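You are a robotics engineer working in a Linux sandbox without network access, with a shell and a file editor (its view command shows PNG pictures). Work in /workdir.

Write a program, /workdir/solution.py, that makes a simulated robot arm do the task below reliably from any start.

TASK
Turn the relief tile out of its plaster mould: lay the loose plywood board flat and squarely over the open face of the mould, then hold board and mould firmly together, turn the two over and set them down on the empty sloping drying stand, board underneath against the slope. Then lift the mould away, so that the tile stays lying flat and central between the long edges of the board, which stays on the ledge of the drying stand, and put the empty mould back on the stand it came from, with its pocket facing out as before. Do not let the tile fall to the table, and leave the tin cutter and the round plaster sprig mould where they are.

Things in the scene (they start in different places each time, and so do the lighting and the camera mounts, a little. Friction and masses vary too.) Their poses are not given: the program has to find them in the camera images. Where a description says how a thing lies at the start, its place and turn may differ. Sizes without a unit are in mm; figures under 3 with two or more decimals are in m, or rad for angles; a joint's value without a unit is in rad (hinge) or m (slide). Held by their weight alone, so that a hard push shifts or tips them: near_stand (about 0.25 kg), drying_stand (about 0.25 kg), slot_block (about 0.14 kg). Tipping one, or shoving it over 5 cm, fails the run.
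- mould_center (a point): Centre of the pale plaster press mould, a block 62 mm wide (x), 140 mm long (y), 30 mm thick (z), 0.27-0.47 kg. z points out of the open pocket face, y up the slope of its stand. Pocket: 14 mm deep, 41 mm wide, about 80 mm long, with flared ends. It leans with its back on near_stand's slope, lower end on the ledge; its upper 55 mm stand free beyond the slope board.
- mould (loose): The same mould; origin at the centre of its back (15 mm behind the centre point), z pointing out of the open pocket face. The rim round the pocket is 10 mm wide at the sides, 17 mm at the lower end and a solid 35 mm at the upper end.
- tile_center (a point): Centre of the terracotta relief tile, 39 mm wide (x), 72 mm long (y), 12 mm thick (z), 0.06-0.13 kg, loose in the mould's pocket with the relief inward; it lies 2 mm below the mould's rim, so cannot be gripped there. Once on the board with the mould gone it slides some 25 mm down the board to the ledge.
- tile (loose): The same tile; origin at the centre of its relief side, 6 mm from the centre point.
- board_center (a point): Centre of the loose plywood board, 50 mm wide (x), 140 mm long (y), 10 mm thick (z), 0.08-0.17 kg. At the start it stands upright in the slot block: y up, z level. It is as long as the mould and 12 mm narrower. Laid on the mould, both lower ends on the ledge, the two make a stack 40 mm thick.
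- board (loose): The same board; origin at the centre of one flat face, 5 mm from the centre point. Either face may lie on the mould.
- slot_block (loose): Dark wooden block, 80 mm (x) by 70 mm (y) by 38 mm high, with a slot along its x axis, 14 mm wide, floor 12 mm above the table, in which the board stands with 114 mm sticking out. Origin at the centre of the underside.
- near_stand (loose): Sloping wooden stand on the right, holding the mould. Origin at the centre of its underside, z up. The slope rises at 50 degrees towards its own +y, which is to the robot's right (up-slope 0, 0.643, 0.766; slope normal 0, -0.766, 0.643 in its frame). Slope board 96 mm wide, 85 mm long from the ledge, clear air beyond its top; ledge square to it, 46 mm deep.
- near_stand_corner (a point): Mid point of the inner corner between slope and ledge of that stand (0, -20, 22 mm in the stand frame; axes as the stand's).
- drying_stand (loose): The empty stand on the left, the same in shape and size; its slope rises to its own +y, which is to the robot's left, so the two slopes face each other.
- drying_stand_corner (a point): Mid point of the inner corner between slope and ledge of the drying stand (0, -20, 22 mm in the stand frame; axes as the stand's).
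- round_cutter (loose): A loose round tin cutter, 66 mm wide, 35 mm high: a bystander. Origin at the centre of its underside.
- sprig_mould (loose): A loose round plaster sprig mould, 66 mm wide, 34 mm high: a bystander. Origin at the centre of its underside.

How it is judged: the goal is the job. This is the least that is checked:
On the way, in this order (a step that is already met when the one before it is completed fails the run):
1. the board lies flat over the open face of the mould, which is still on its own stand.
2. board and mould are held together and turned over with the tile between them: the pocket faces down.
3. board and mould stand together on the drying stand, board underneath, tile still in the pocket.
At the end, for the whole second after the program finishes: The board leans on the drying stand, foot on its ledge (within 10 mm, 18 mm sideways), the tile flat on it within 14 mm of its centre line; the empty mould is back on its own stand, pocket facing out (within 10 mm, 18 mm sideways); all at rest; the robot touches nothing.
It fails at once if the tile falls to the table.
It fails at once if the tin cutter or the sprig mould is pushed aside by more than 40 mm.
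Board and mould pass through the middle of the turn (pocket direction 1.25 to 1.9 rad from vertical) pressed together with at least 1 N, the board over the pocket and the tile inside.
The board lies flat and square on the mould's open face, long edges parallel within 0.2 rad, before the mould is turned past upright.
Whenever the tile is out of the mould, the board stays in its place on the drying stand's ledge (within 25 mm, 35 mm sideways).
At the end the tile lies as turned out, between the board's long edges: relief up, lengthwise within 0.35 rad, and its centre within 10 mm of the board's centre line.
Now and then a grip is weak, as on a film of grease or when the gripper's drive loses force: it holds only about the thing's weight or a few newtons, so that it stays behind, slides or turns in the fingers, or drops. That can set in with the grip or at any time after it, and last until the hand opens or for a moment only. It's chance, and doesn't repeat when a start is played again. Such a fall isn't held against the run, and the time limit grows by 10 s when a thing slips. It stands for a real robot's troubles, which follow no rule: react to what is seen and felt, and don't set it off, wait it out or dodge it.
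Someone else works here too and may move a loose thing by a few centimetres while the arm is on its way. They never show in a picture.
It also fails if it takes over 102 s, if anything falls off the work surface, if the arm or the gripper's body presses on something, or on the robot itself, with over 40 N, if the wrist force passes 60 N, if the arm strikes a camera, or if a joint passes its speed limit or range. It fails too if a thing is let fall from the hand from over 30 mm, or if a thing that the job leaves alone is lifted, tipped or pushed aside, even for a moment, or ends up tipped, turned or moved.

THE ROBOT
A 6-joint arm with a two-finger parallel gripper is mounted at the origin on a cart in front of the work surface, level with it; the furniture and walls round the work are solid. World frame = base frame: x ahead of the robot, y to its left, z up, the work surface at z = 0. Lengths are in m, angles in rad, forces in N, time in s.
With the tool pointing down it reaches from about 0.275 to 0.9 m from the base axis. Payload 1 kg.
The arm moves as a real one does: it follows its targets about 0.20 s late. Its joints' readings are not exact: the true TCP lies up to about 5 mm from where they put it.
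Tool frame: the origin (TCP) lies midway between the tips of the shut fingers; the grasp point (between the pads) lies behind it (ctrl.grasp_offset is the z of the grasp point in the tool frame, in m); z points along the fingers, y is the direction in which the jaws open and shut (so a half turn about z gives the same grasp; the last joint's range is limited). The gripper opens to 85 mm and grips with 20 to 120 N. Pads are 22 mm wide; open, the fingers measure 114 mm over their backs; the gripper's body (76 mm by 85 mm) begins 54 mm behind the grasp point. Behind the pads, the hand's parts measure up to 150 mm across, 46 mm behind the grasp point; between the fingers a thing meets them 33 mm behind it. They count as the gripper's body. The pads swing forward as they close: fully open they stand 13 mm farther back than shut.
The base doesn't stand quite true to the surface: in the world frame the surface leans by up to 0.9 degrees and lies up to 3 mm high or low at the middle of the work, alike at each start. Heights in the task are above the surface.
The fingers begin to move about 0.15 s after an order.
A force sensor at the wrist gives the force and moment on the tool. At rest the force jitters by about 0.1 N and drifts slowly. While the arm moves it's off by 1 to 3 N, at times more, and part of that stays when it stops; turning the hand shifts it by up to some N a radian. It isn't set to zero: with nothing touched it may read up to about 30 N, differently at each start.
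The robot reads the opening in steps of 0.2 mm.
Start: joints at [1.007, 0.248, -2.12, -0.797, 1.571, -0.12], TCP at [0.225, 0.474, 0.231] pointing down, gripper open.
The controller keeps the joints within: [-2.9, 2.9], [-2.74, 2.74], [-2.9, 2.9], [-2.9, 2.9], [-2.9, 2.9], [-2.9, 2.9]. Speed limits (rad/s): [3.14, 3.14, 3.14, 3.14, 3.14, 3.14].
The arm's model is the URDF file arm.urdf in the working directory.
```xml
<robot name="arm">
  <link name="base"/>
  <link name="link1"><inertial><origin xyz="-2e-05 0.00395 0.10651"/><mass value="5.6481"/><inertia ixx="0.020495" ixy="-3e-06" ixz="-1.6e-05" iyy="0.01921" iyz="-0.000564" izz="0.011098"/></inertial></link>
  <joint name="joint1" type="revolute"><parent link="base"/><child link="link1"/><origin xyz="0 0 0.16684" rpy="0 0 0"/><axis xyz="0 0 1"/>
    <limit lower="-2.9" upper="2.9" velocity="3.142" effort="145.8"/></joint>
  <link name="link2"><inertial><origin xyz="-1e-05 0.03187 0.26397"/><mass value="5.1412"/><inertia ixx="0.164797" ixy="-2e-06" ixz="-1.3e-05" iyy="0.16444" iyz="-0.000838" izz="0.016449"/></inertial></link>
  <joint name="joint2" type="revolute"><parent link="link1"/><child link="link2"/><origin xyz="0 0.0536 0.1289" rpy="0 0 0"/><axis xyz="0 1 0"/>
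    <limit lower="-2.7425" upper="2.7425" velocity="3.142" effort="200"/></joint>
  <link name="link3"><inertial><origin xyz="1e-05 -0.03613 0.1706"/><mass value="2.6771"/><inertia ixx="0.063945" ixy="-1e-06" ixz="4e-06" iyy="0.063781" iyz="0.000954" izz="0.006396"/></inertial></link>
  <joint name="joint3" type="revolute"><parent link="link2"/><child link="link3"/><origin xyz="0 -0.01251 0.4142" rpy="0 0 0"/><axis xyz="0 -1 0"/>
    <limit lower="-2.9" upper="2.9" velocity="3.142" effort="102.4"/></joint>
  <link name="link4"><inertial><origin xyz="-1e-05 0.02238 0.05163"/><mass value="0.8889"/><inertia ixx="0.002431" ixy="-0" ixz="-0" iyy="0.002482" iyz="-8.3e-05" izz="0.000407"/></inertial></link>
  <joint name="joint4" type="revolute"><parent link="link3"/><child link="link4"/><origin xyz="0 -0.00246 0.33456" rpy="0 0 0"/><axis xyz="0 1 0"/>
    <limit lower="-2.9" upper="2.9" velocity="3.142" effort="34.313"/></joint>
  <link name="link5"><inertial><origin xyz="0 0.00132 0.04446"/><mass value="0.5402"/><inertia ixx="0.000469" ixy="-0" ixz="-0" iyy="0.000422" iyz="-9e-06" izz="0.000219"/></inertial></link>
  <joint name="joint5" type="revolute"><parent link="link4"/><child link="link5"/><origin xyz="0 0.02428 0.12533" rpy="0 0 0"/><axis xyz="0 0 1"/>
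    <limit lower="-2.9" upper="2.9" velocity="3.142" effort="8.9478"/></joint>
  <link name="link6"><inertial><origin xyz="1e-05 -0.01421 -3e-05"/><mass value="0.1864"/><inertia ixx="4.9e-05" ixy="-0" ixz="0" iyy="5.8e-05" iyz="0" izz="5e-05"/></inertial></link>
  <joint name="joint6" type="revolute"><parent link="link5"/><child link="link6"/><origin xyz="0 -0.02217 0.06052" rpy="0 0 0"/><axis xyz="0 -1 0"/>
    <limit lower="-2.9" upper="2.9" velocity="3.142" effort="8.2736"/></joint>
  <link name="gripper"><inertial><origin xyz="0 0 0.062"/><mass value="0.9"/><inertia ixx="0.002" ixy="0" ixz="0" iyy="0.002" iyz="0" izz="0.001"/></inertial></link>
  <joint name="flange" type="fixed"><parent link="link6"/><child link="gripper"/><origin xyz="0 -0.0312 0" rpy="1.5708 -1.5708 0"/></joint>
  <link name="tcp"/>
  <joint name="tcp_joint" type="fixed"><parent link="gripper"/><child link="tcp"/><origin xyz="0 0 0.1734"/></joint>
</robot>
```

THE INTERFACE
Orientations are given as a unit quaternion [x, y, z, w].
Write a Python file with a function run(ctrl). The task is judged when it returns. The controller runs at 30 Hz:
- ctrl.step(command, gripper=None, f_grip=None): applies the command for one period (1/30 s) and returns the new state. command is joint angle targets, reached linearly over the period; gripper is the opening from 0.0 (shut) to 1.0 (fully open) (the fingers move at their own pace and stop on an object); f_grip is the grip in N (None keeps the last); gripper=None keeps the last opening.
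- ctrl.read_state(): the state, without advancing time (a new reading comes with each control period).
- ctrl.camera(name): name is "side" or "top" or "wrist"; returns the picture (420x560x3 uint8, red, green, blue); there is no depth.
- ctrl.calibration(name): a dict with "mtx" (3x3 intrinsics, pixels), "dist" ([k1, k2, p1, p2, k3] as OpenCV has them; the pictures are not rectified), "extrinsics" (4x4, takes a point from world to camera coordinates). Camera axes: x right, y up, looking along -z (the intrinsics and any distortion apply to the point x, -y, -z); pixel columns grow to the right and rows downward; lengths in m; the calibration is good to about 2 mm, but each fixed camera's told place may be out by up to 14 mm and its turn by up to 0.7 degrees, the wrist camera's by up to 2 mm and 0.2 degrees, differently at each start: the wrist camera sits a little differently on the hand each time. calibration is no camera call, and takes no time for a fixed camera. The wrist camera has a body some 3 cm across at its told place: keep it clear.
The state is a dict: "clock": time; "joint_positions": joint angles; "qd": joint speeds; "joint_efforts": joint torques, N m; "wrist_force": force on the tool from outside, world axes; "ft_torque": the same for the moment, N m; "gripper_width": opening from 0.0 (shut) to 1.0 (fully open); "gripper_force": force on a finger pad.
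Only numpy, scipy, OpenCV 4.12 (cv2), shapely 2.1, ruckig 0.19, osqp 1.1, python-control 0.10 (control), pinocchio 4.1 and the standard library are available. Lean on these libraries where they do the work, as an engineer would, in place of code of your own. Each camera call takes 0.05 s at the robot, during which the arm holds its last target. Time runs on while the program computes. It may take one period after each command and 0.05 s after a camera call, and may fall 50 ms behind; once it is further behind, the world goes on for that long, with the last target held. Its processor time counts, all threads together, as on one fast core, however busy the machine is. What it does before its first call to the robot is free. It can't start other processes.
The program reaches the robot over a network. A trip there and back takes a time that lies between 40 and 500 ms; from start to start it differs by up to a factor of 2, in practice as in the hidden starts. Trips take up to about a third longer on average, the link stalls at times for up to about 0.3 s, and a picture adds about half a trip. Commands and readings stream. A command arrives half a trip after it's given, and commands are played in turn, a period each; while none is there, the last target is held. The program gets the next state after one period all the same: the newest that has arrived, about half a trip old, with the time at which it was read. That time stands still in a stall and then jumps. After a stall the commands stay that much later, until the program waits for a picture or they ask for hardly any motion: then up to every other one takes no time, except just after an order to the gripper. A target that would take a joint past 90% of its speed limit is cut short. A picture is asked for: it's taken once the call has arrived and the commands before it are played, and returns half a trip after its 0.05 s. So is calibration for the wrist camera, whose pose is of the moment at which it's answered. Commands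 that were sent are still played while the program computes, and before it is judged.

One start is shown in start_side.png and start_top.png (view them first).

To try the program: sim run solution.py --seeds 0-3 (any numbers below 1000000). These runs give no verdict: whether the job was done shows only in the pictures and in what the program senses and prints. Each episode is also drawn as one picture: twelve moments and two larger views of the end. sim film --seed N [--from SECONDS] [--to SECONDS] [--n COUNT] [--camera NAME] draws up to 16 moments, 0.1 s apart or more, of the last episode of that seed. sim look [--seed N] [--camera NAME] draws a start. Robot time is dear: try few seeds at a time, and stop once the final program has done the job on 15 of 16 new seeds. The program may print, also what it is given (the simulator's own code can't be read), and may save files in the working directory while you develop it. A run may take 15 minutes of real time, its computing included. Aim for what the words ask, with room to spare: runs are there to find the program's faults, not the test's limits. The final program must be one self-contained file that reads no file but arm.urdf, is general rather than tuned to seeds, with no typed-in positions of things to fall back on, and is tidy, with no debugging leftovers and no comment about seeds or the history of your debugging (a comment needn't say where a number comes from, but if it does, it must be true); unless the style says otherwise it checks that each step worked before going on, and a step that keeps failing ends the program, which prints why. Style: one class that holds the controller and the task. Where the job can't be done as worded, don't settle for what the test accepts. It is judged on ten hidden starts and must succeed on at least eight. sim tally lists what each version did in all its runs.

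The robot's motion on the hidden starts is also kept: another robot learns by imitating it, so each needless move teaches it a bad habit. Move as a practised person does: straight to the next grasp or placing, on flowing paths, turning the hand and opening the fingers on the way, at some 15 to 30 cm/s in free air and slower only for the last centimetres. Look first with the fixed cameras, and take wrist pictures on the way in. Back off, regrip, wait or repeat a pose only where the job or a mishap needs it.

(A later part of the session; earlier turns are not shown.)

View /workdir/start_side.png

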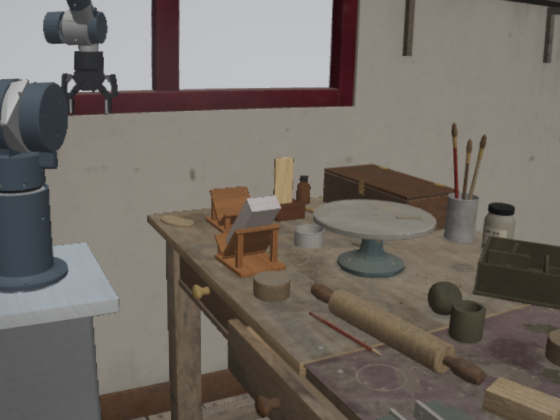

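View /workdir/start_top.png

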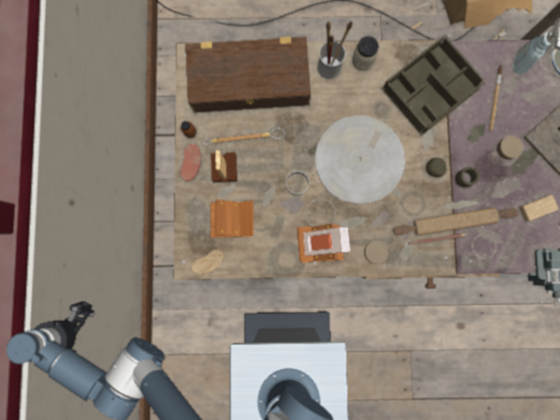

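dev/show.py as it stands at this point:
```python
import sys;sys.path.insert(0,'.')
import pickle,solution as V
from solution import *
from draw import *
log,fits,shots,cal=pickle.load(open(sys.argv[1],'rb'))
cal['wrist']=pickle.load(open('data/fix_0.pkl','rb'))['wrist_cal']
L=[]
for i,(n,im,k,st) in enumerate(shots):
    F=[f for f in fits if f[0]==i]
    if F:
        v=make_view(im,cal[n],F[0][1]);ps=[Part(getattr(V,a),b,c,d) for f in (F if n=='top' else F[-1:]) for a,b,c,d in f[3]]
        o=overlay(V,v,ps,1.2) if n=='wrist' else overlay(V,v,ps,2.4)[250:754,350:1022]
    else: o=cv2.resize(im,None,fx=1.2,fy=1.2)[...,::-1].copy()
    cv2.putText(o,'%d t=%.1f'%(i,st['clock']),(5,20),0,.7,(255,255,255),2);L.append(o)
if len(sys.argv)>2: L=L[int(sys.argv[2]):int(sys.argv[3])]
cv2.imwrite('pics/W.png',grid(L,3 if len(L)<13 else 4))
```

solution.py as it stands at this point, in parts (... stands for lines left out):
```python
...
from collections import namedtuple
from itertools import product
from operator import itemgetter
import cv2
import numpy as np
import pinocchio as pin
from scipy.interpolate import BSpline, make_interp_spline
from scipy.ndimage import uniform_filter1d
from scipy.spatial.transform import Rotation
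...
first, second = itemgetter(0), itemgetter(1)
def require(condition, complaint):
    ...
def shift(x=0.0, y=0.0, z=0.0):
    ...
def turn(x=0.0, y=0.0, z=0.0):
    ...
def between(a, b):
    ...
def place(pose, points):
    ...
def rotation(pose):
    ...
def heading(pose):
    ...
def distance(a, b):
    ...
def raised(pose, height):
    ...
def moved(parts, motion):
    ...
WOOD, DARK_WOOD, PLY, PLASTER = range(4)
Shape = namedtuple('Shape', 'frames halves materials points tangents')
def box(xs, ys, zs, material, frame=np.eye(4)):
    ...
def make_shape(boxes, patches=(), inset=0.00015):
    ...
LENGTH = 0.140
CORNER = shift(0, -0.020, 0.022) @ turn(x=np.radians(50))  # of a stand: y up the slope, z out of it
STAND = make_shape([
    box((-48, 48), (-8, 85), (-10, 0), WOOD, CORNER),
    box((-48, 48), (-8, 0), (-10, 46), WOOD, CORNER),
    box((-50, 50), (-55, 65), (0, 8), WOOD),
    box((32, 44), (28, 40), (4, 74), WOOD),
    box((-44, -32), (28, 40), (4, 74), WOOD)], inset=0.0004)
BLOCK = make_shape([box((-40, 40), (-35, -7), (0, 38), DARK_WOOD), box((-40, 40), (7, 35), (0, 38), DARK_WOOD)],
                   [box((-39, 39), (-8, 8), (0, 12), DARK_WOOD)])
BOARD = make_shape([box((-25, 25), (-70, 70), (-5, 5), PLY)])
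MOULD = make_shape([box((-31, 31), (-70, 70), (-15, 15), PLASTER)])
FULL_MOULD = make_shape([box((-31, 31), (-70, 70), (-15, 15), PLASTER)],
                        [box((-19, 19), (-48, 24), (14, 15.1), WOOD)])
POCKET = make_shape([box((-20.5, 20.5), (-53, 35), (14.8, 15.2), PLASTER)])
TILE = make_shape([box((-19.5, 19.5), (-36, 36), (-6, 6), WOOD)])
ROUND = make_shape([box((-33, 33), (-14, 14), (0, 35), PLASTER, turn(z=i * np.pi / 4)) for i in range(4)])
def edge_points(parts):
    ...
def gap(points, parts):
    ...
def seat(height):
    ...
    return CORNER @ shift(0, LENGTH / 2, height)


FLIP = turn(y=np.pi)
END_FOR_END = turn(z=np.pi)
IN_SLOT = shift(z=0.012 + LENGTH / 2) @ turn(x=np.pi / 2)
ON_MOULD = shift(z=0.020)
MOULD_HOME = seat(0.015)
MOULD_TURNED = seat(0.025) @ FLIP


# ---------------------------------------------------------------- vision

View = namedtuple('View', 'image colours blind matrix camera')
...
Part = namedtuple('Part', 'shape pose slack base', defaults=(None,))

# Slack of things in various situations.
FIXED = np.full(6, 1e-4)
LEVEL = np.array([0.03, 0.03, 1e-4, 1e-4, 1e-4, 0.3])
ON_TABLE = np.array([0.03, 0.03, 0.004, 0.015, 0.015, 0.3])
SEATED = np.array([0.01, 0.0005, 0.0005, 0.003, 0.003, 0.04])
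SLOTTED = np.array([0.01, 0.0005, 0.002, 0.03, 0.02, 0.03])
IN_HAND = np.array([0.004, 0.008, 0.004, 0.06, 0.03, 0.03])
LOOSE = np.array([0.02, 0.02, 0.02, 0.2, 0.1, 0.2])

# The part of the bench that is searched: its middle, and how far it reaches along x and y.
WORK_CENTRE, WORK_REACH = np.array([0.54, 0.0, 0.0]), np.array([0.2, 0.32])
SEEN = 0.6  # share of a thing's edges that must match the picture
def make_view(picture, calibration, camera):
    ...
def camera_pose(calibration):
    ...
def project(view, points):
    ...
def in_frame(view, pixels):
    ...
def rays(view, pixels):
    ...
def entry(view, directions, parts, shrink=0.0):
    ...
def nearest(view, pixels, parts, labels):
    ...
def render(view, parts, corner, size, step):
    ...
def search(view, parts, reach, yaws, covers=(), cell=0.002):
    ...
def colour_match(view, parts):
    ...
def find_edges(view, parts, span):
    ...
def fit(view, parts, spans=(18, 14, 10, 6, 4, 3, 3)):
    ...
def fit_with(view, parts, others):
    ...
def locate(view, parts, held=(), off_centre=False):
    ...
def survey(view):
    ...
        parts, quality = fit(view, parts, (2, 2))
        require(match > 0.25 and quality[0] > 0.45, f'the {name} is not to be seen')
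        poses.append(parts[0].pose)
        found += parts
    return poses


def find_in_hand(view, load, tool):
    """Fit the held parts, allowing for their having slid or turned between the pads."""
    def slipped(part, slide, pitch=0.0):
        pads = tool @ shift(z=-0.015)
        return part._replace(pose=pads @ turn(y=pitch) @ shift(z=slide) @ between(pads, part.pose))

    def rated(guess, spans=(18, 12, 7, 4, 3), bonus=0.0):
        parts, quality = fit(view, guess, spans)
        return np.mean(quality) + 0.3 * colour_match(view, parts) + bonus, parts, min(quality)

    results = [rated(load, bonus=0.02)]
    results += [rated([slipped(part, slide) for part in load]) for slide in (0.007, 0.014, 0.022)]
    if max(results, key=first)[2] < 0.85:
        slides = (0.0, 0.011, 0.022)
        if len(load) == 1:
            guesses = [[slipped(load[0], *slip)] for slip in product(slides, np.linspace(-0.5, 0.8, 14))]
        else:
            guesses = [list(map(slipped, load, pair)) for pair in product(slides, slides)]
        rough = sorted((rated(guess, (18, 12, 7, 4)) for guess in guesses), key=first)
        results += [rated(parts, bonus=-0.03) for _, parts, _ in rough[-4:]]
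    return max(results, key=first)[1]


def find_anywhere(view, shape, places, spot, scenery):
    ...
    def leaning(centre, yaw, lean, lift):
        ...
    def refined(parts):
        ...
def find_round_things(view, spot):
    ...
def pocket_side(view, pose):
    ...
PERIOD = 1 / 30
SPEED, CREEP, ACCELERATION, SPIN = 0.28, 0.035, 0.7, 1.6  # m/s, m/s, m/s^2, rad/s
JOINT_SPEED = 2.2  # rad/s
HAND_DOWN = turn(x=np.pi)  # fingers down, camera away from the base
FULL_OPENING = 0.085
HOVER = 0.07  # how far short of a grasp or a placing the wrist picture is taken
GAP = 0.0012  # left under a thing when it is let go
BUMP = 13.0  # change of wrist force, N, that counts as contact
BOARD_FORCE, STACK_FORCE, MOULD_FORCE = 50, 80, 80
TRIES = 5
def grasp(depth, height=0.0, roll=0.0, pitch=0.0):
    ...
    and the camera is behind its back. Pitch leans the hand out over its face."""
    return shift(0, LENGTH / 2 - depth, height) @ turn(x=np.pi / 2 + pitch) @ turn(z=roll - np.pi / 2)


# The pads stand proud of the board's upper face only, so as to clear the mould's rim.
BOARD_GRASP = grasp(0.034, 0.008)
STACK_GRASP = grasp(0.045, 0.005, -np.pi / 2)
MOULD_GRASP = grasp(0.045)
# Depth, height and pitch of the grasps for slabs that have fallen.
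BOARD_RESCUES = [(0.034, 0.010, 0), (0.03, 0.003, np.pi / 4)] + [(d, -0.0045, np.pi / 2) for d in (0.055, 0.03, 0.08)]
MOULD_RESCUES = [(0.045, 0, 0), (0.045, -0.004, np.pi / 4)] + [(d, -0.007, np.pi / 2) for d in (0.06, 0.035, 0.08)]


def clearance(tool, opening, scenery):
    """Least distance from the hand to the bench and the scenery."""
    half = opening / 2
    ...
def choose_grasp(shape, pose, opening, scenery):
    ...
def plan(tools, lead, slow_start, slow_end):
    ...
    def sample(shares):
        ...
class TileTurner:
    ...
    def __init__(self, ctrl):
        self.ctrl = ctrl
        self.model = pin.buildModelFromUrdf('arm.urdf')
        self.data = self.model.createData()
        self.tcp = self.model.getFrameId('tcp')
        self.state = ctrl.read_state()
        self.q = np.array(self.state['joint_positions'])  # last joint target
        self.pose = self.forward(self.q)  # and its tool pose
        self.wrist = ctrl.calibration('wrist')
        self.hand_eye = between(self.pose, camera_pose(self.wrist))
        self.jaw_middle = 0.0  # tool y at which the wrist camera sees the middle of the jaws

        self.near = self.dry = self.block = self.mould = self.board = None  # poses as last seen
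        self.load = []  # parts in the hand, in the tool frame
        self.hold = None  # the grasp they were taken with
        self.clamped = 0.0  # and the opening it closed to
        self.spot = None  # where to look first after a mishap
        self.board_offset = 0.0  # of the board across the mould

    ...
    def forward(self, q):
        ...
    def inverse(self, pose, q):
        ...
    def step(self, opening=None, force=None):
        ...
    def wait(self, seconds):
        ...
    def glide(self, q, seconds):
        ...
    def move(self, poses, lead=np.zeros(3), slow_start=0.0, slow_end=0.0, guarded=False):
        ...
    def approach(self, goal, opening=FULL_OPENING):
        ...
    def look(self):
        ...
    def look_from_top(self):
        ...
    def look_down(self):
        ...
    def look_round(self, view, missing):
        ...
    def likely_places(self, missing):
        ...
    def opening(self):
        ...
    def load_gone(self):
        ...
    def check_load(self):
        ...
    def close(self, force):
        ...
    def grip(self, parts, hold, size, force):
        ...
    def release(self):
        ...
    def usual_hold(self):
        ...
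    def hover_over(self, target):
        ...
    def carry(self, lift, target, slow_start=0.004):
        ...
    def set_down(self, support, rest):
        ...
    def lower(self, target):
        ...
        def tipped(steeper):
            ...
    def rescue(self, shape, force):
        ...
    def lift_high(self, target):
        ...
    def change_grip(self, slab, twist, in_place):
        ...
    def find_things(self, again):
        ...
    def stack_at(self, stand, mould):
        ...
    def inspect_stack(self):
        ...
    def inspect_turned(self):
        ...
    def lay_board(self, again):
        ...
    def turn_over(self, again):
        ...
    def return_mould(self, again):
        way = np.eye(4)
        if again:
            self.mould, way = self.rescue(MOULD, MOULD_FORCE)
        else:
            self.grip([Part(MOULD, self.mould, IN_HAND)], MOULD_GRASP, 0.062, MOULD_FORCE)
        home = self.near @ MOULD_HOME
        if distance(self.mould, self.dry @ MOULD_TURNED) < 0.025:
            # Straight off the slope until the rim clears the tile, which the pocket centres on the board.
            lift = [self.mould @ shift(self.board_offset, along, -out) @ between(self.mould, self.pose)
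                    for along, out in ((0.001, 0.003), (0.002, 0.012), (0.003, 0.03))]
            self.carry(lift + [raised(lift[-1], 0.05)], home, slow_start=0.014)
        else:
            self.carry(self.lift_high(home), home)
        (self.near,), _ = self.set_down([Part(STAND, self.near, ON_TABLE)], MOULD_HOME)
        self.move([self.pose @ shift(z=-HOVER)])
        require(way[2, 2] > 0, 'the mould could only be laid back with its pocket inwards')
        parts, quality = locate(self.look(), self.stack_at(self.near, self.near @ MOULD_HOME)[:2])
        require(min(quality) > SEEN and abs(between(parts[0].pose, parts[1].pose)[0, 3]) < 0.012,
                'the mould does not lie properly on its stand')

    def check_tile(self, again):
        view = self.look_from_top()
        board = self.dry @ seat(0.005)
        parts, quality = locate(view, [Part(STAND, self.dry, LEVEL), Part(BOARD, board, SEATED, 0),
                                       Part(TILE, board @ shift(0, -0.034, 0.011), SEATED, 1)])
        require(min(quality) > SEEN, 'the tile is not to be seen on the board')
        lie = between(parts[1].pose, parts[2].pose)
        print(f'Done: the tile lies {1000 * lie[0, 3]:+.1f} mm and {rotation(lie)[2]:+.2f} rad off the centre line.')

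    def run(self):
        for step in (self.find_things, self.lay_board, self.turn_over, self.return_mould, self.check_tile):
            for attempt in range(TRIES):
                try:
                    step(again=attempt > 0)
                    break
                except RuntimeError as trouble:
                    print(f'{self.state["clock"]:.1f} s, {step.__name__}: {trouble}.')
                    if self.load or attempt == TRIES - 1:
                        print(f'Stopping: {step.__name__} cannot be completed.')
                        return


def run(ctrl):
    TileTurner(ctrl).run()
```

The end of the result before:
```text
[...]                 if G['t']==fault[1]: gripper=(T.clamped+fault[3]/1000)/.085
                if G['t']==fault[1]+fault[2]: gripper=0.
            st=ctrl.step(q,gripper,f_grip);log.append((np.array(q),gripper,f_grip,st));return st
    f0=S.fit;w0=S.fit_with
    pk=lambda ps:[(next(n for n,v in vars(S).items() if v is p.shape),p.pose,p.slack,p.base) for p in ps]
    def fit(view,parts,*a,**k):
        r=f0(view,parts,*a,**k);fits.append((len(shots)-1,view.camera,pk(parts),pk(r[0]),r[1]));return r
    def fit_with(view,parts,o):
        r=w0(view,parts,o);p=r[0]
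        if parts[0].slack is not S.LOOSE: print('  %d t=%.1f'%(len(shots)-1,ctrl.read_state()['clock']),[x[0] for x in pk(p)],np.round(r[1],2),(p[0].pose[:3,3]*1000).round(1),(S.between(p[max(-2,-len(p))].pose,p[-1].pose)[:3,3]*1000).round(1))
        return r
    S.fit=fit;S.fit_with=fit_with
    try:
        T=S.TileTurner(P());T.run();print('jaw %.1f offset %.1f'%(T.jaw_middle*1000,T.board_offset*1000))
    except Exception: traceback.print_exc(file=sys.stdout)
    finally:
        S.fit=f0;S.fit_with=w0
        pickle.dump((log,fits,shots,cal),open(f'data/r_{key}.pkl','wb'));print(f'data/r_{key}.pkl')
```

```bash
cd /workdir && python dev/show.py data/r_1341176.pkl 2>&1 | tail -3; ls pics | tail -5; ls -t pics | head
```

View /workdir/pics/film_45_105.png

View /workdir/pics/W.png

```text
film_45_105.png
film_7_0.png
film_8_0.png
look_1.png
look_2.png
W.png
film_45_105.png
film_45_104.png
film_45_101.png
A.png
film_42_105.png
film_42_104.png
film_42_103.png
film_42_101.png
P.png
```

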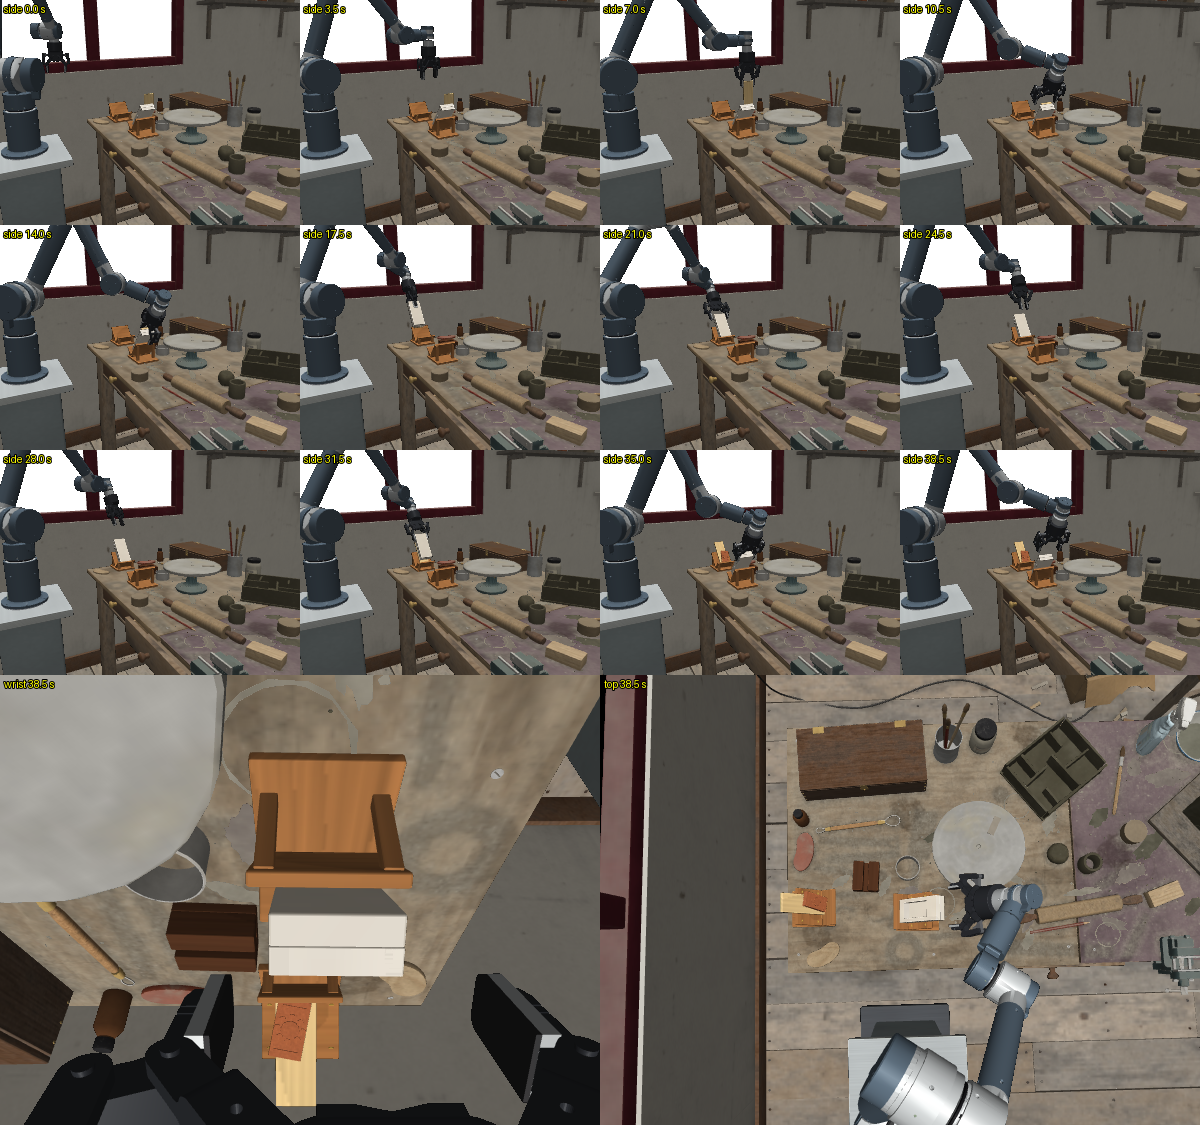

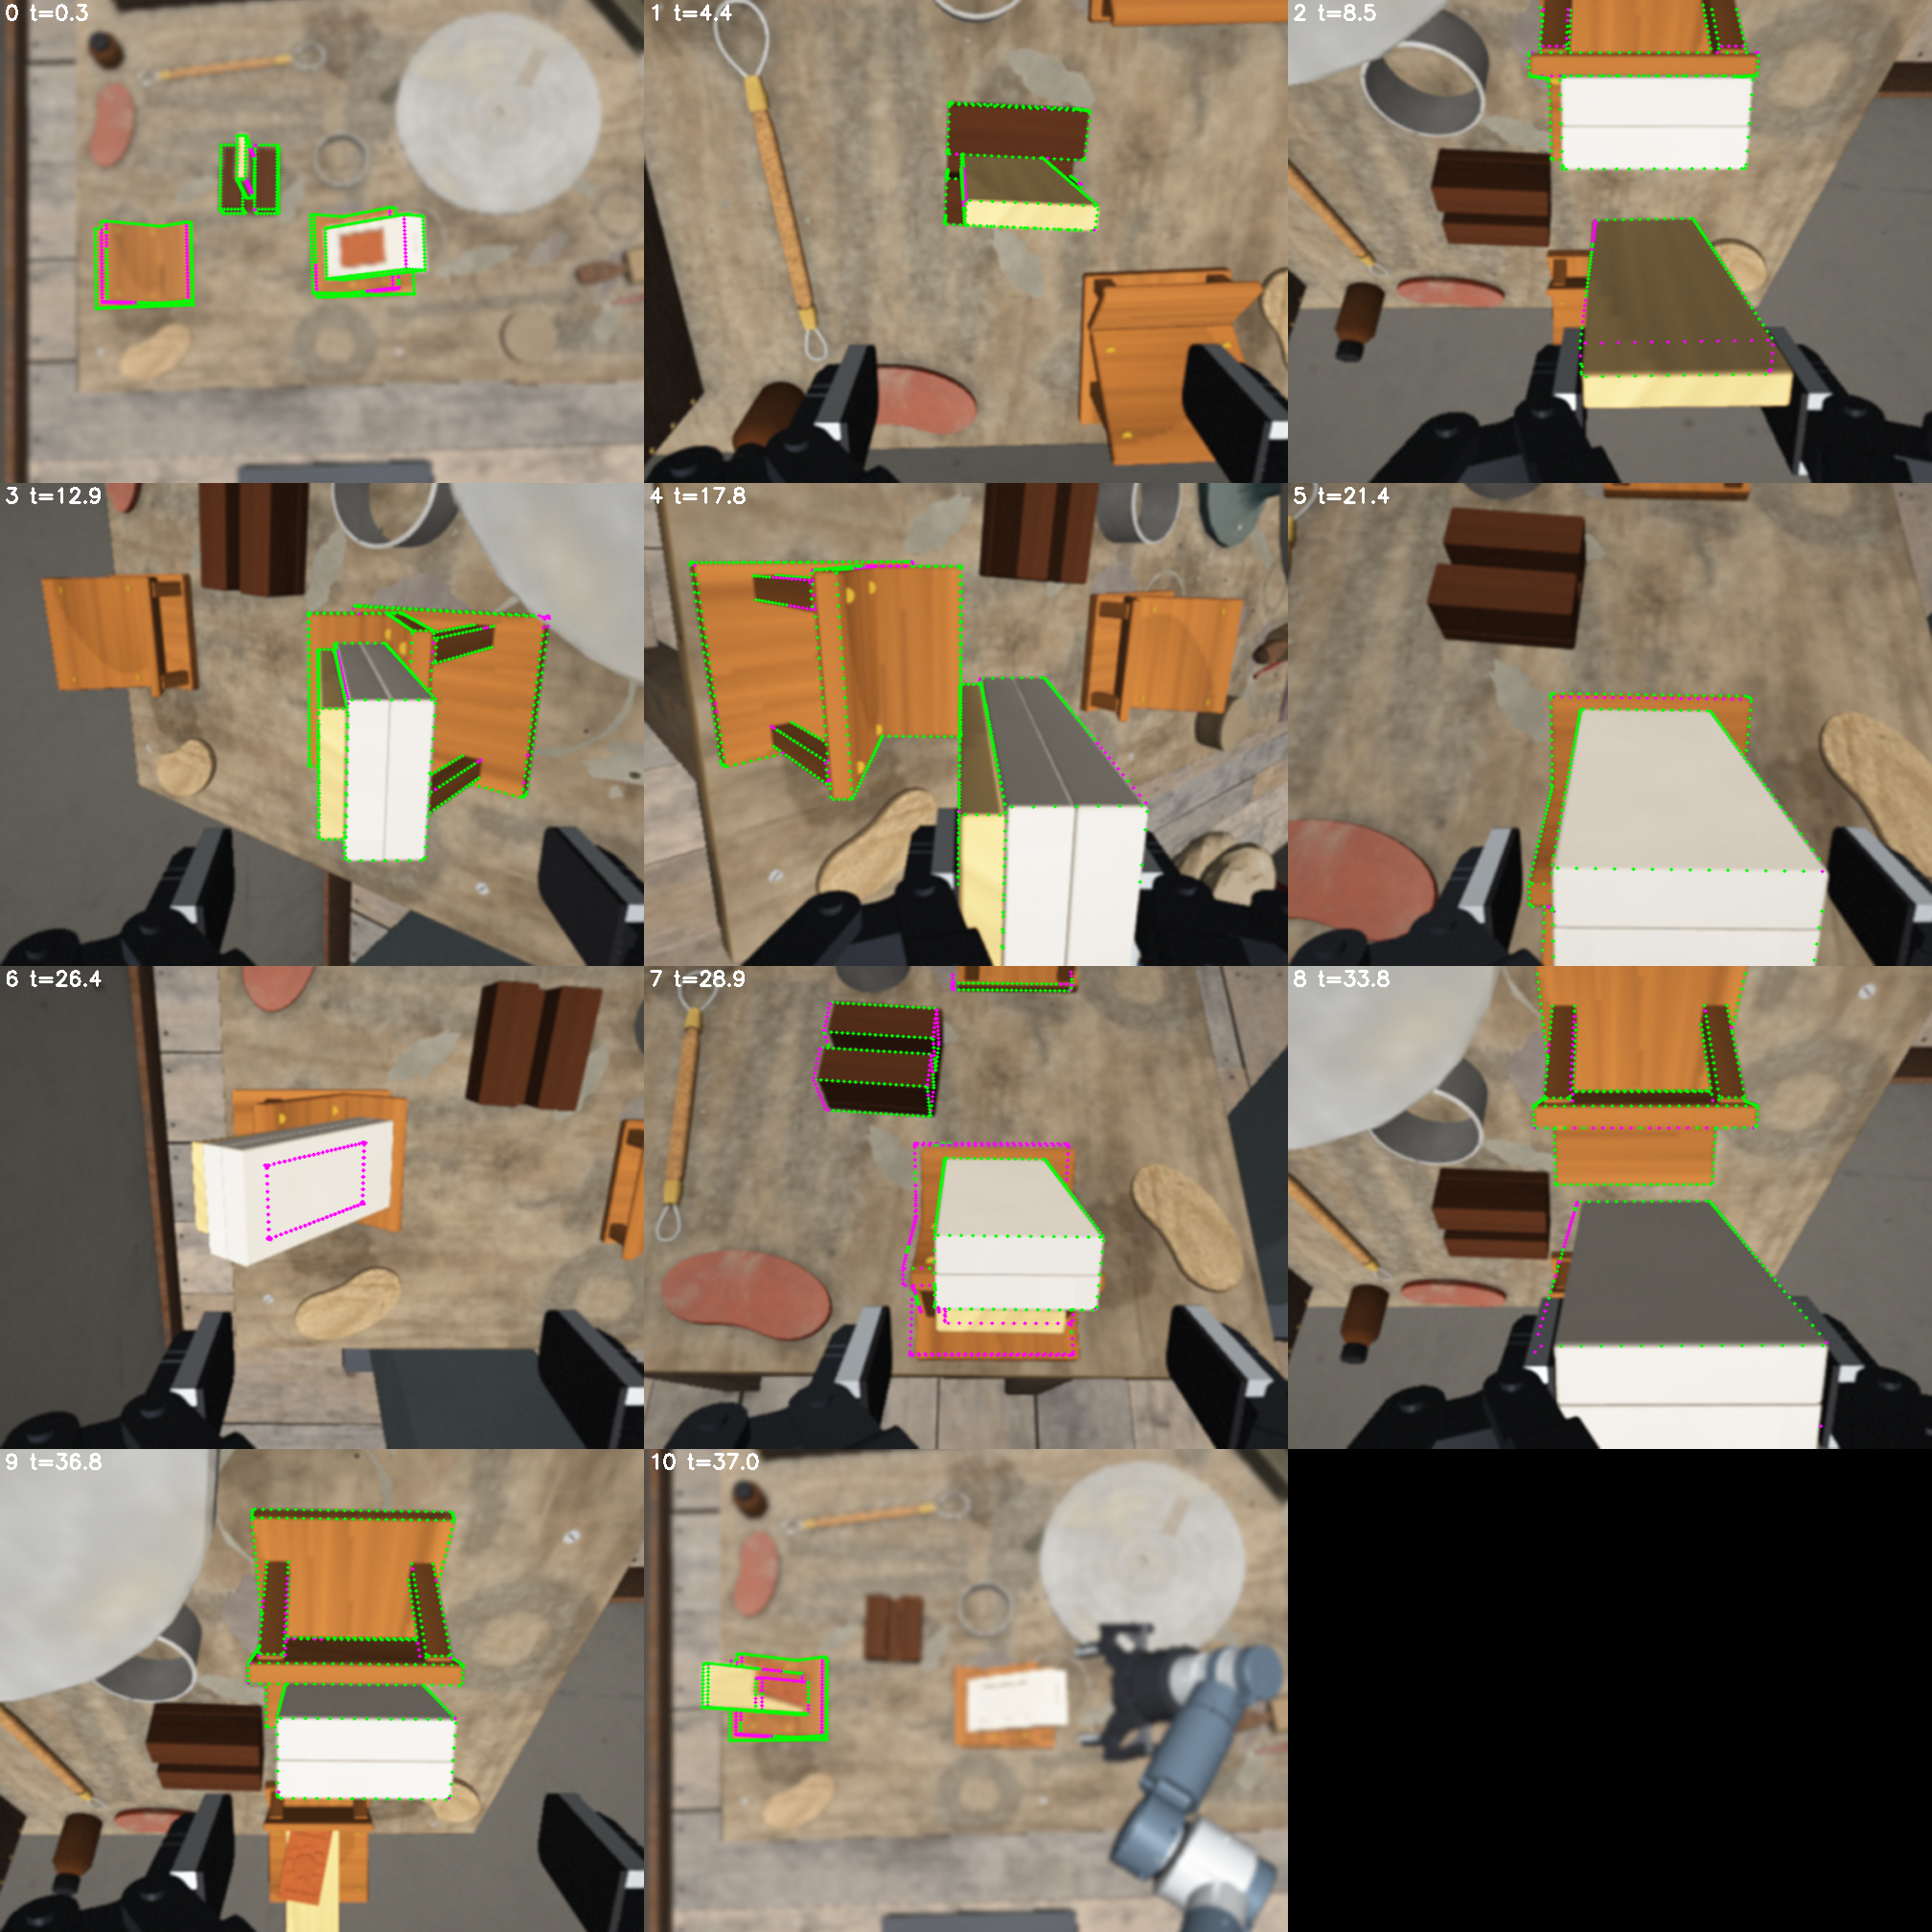

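```bash
cd /workdir && cp solution.py dev/sol_before_tile.py && python - <<'E'
v=open('dev/vision.py').read()
v=v.replace("""SLOTTED = np""","""ASKEW = np.array([0.01, 0.002, 0.0005, 0.003, 0.003, 0.2])
SLOTTED = np""",1)
v=v.replace('''def find_in_hand(''','''def find_tile(view, stand, slack):
    """Pose of the board on the drying stand, and of the tile in the board's frame."""
    def with_tile(across=0.0, yaw=0.0):
        return Part(TILE, board.pose @ shift(across, TILE_REST, 0.011) @ turn(z=yaw), ASKEW, 1)

    board = Part(BOARD, stand @ seat(0.005), SEATED, 0)
    (stand, board, _), _ = locate(view, [Part(STAND, stand, slack), board, with_tile()])
    fits = [fit(view, [stand, board, with_tile(*lie)], (3, 2, 2))
            for lie in product(np.linspace(-0.012, 0.012, 5), (-0.2, 0, 0.2))]
    (_, board, tile), quality = max(fits, key=lambda found: sum(found[1]) + colour_match(view, found[0]))
    require(min(quality) > SEEN, 'the tile is not to be seen on the board')
    return board.pose, between(board.pose, tile.pose)


def overhangs(tile):
    """Whether a tile with this pose in the board's frame reaches over a long edge."""
    return np.abs(place(tile, TILE.points)[:, 0]).max() > 0.026


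def find_in_hand(''',1)
v=v.replace("MOULD_HOME = seat","TILE_REST = -0.034  # along the board, once it has slid down to the ledge\nMOULD_HOME = seat",1)
open('dev/vision.py','w').write(v)
t=open('dev/task.py').read()
a=t.index("    def check_tile"); b=t.index("    def run(self)")
t=t[:a]+'''    def check_tile(self, again):
        """Check how the tile lies. If a mishap has left it askew, square it between the fingers."""
        if not again:
            self.board, tile = self.dry @ seat(0.005), None
            self.board, tile = find_tile(self.look_from_top(), self.dry, LEVEL)
            require(not overhangs(tile), 'the tile seems to reach over the edge of the board')
        else:
            hover = self.dry @ seat(0.005) @ TILE_PINCH @ shift(z=-HOVER)
            if distance(self.pose, hover) > 0.03:
                self.move([raised(self.pose, 0.08), raised(hover, 0.13), hover])
            board, tile = find_tile(self.look(), self.dry, ON_TABLE)
            if overhangs(tile):
                if self.move([board @ TILE_PINCH @ shift(y=-self.jaw_middle)], slow_end=0.005, guarded=True):
                    self.step(0.040, 20)
                    self.wait(1.2)
                    self.release()
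                self.move([hover])
                board, tile = find_tile(self.look(), self.dry, ON_TABLE)
            require(not overhangs(tile), 'the tile still lies askew')
        print(f'Done: the tile lies {1000 * tile[0, 3]:+.1f} mm and {rotation(tile)[2]:+.2f} rad off the centre line.')

'''+t[b:]
t=t.replace("""            self.board, tile = self.dry @ seat(0.005), None
            self.board, tile = find""","""            _, tile = find""").replace("""                board, tile = find_tile(self.look(), self.dry, ON_TABLE)
            require""","""                _, tile = find_tile(self.look(), self.dry, ON_TABLE)
            require""")
t=t.replace("MOULD_GRASP = grasp(0.045)\n","MOULD_GRASP = grasp(0.045)\nTILE_PINCH = grasp(LENGTH / 2 - TILE_REST, 0.009, np.pi, 1.2)  # in the board's frame, the fingertips just above it\n")
t=t.replace("""            self.carry(lift + [raised(lift[-1], 0.05)], home""","""            self.board_offset = 0.0
            self.carry(lift + [raised(lift[-1], 0.05)], home""")
open('dev/task.py','w').write(t)
E
cat dev/vision.py dev/task.py > solution.py; awk 'length>120' solution.py
cat > dev/tile.py <<'E'
import sys,pickle,glob,time
sys.path[:0]=['/workdir']
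import numpy as np, solution as S
for f in sorted(glob.glob('data/r_*.pkl')):
    try: log,fits,shots,cal=pickle.load(open(f,'rb'))
    except Exception as e: continue
    if len(shots)<3 or shots[-1][0]!='top': continue
    fs=[x for x in fits if x[0]==len(shots)-1]
    if not fs: continue
    dry=fs[-1][3][0][1]
    v=S.make_view(shots[-1][1],cal['top'],S.camera_pose(cal['top']))
    t=time.process_time()
    try:
        b,l=S.find_tile(v,dry,S.LEVEL)
        old=S.between(fs[-1][3][1][1],fs[-1][3][2][1])
        print(f,(l[:3,3]*1000).round(1),round(S.rotation(l)[2],2),round(np.abs(S.place(l,S.TILE.points)[:,0]).max()*1000,1),'old',round(old[0,3]*1000,1),'%.2fs'%(time.process_time()-t))
    except RuntimeError as e: print(f,e)
E
python dev/tile.py
```

```text
data/r_1308710.pkl [  1.6 -34.2  11. ] 0.02 21.7 old 1.3 0.74s
data/r_1312753.pkl [  2.7 -34.2  11. ] 0.01 22.2 old 2.1 0.70s
data/r_1317210.pkl [  4.4 -34.1  11. ] 0.01 24.1 old 3.8 0.68s
data/r_1323810.pkl [  1.7 -34.1  11. ] 0.02 21.6 old 1.2 0.51s
data/r_1330329.pkl [ -0.2 -34.1  11. ] 0.02 20.3 old -0.1 0.49s
data/r_1331520.pkl [  1. -34.  11.] 0.02 21.1 old 0.6 0.46s
data/r_1333662.pkl [  1.4 -34.1  11. ] 0.01 21.2 old 0.4 0.50s
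data/r_1334220.pkl [  2.3 -34.1  11. ] 0.01 22.0 old 1.7 0.45s
data/r_1334689.pkl [  0.9 -34.1  11. ] 0.02 21.2 old 0.7 0.45s
data/r_1341176.pkl [  8.4 -33.7  11. ] -0.1 31.2 old -6.2 0.44s
data/r_1342123.pkl [  0.4 -34.1  11. ] 0.02 20.6 old 0.9 0.44s
data/r_1344934.pkl [ -0.2 -34.1  11. ] 0.02 20.3 old -0.3 0.52s
data/r_1348246.pkl [  1.1 -34.1  11. ] 0.01 21.0 old 0.7 0.45s
data/r_1356784.pkl [  2.9 -34.2  11. ] 0.02 23.0 old 2.2 0.45s
data/r_1359910.pkl [  1.6 -34.   11. ] 0.02 21.7 old 1.2 0.47s
data/r_1360653.pkl [  2.1 -34.2  11. ] 0.02 22.3 old 1.6 0.47s
data/r_1360751.pkl [  1.7 -34.1  11. ] 0.01 21.2 old 0.9 0.58s
data/r_1362368.pkl [  2.8 -34.2  11. ] -0.01 22.4 old 2.1 0.46s
```

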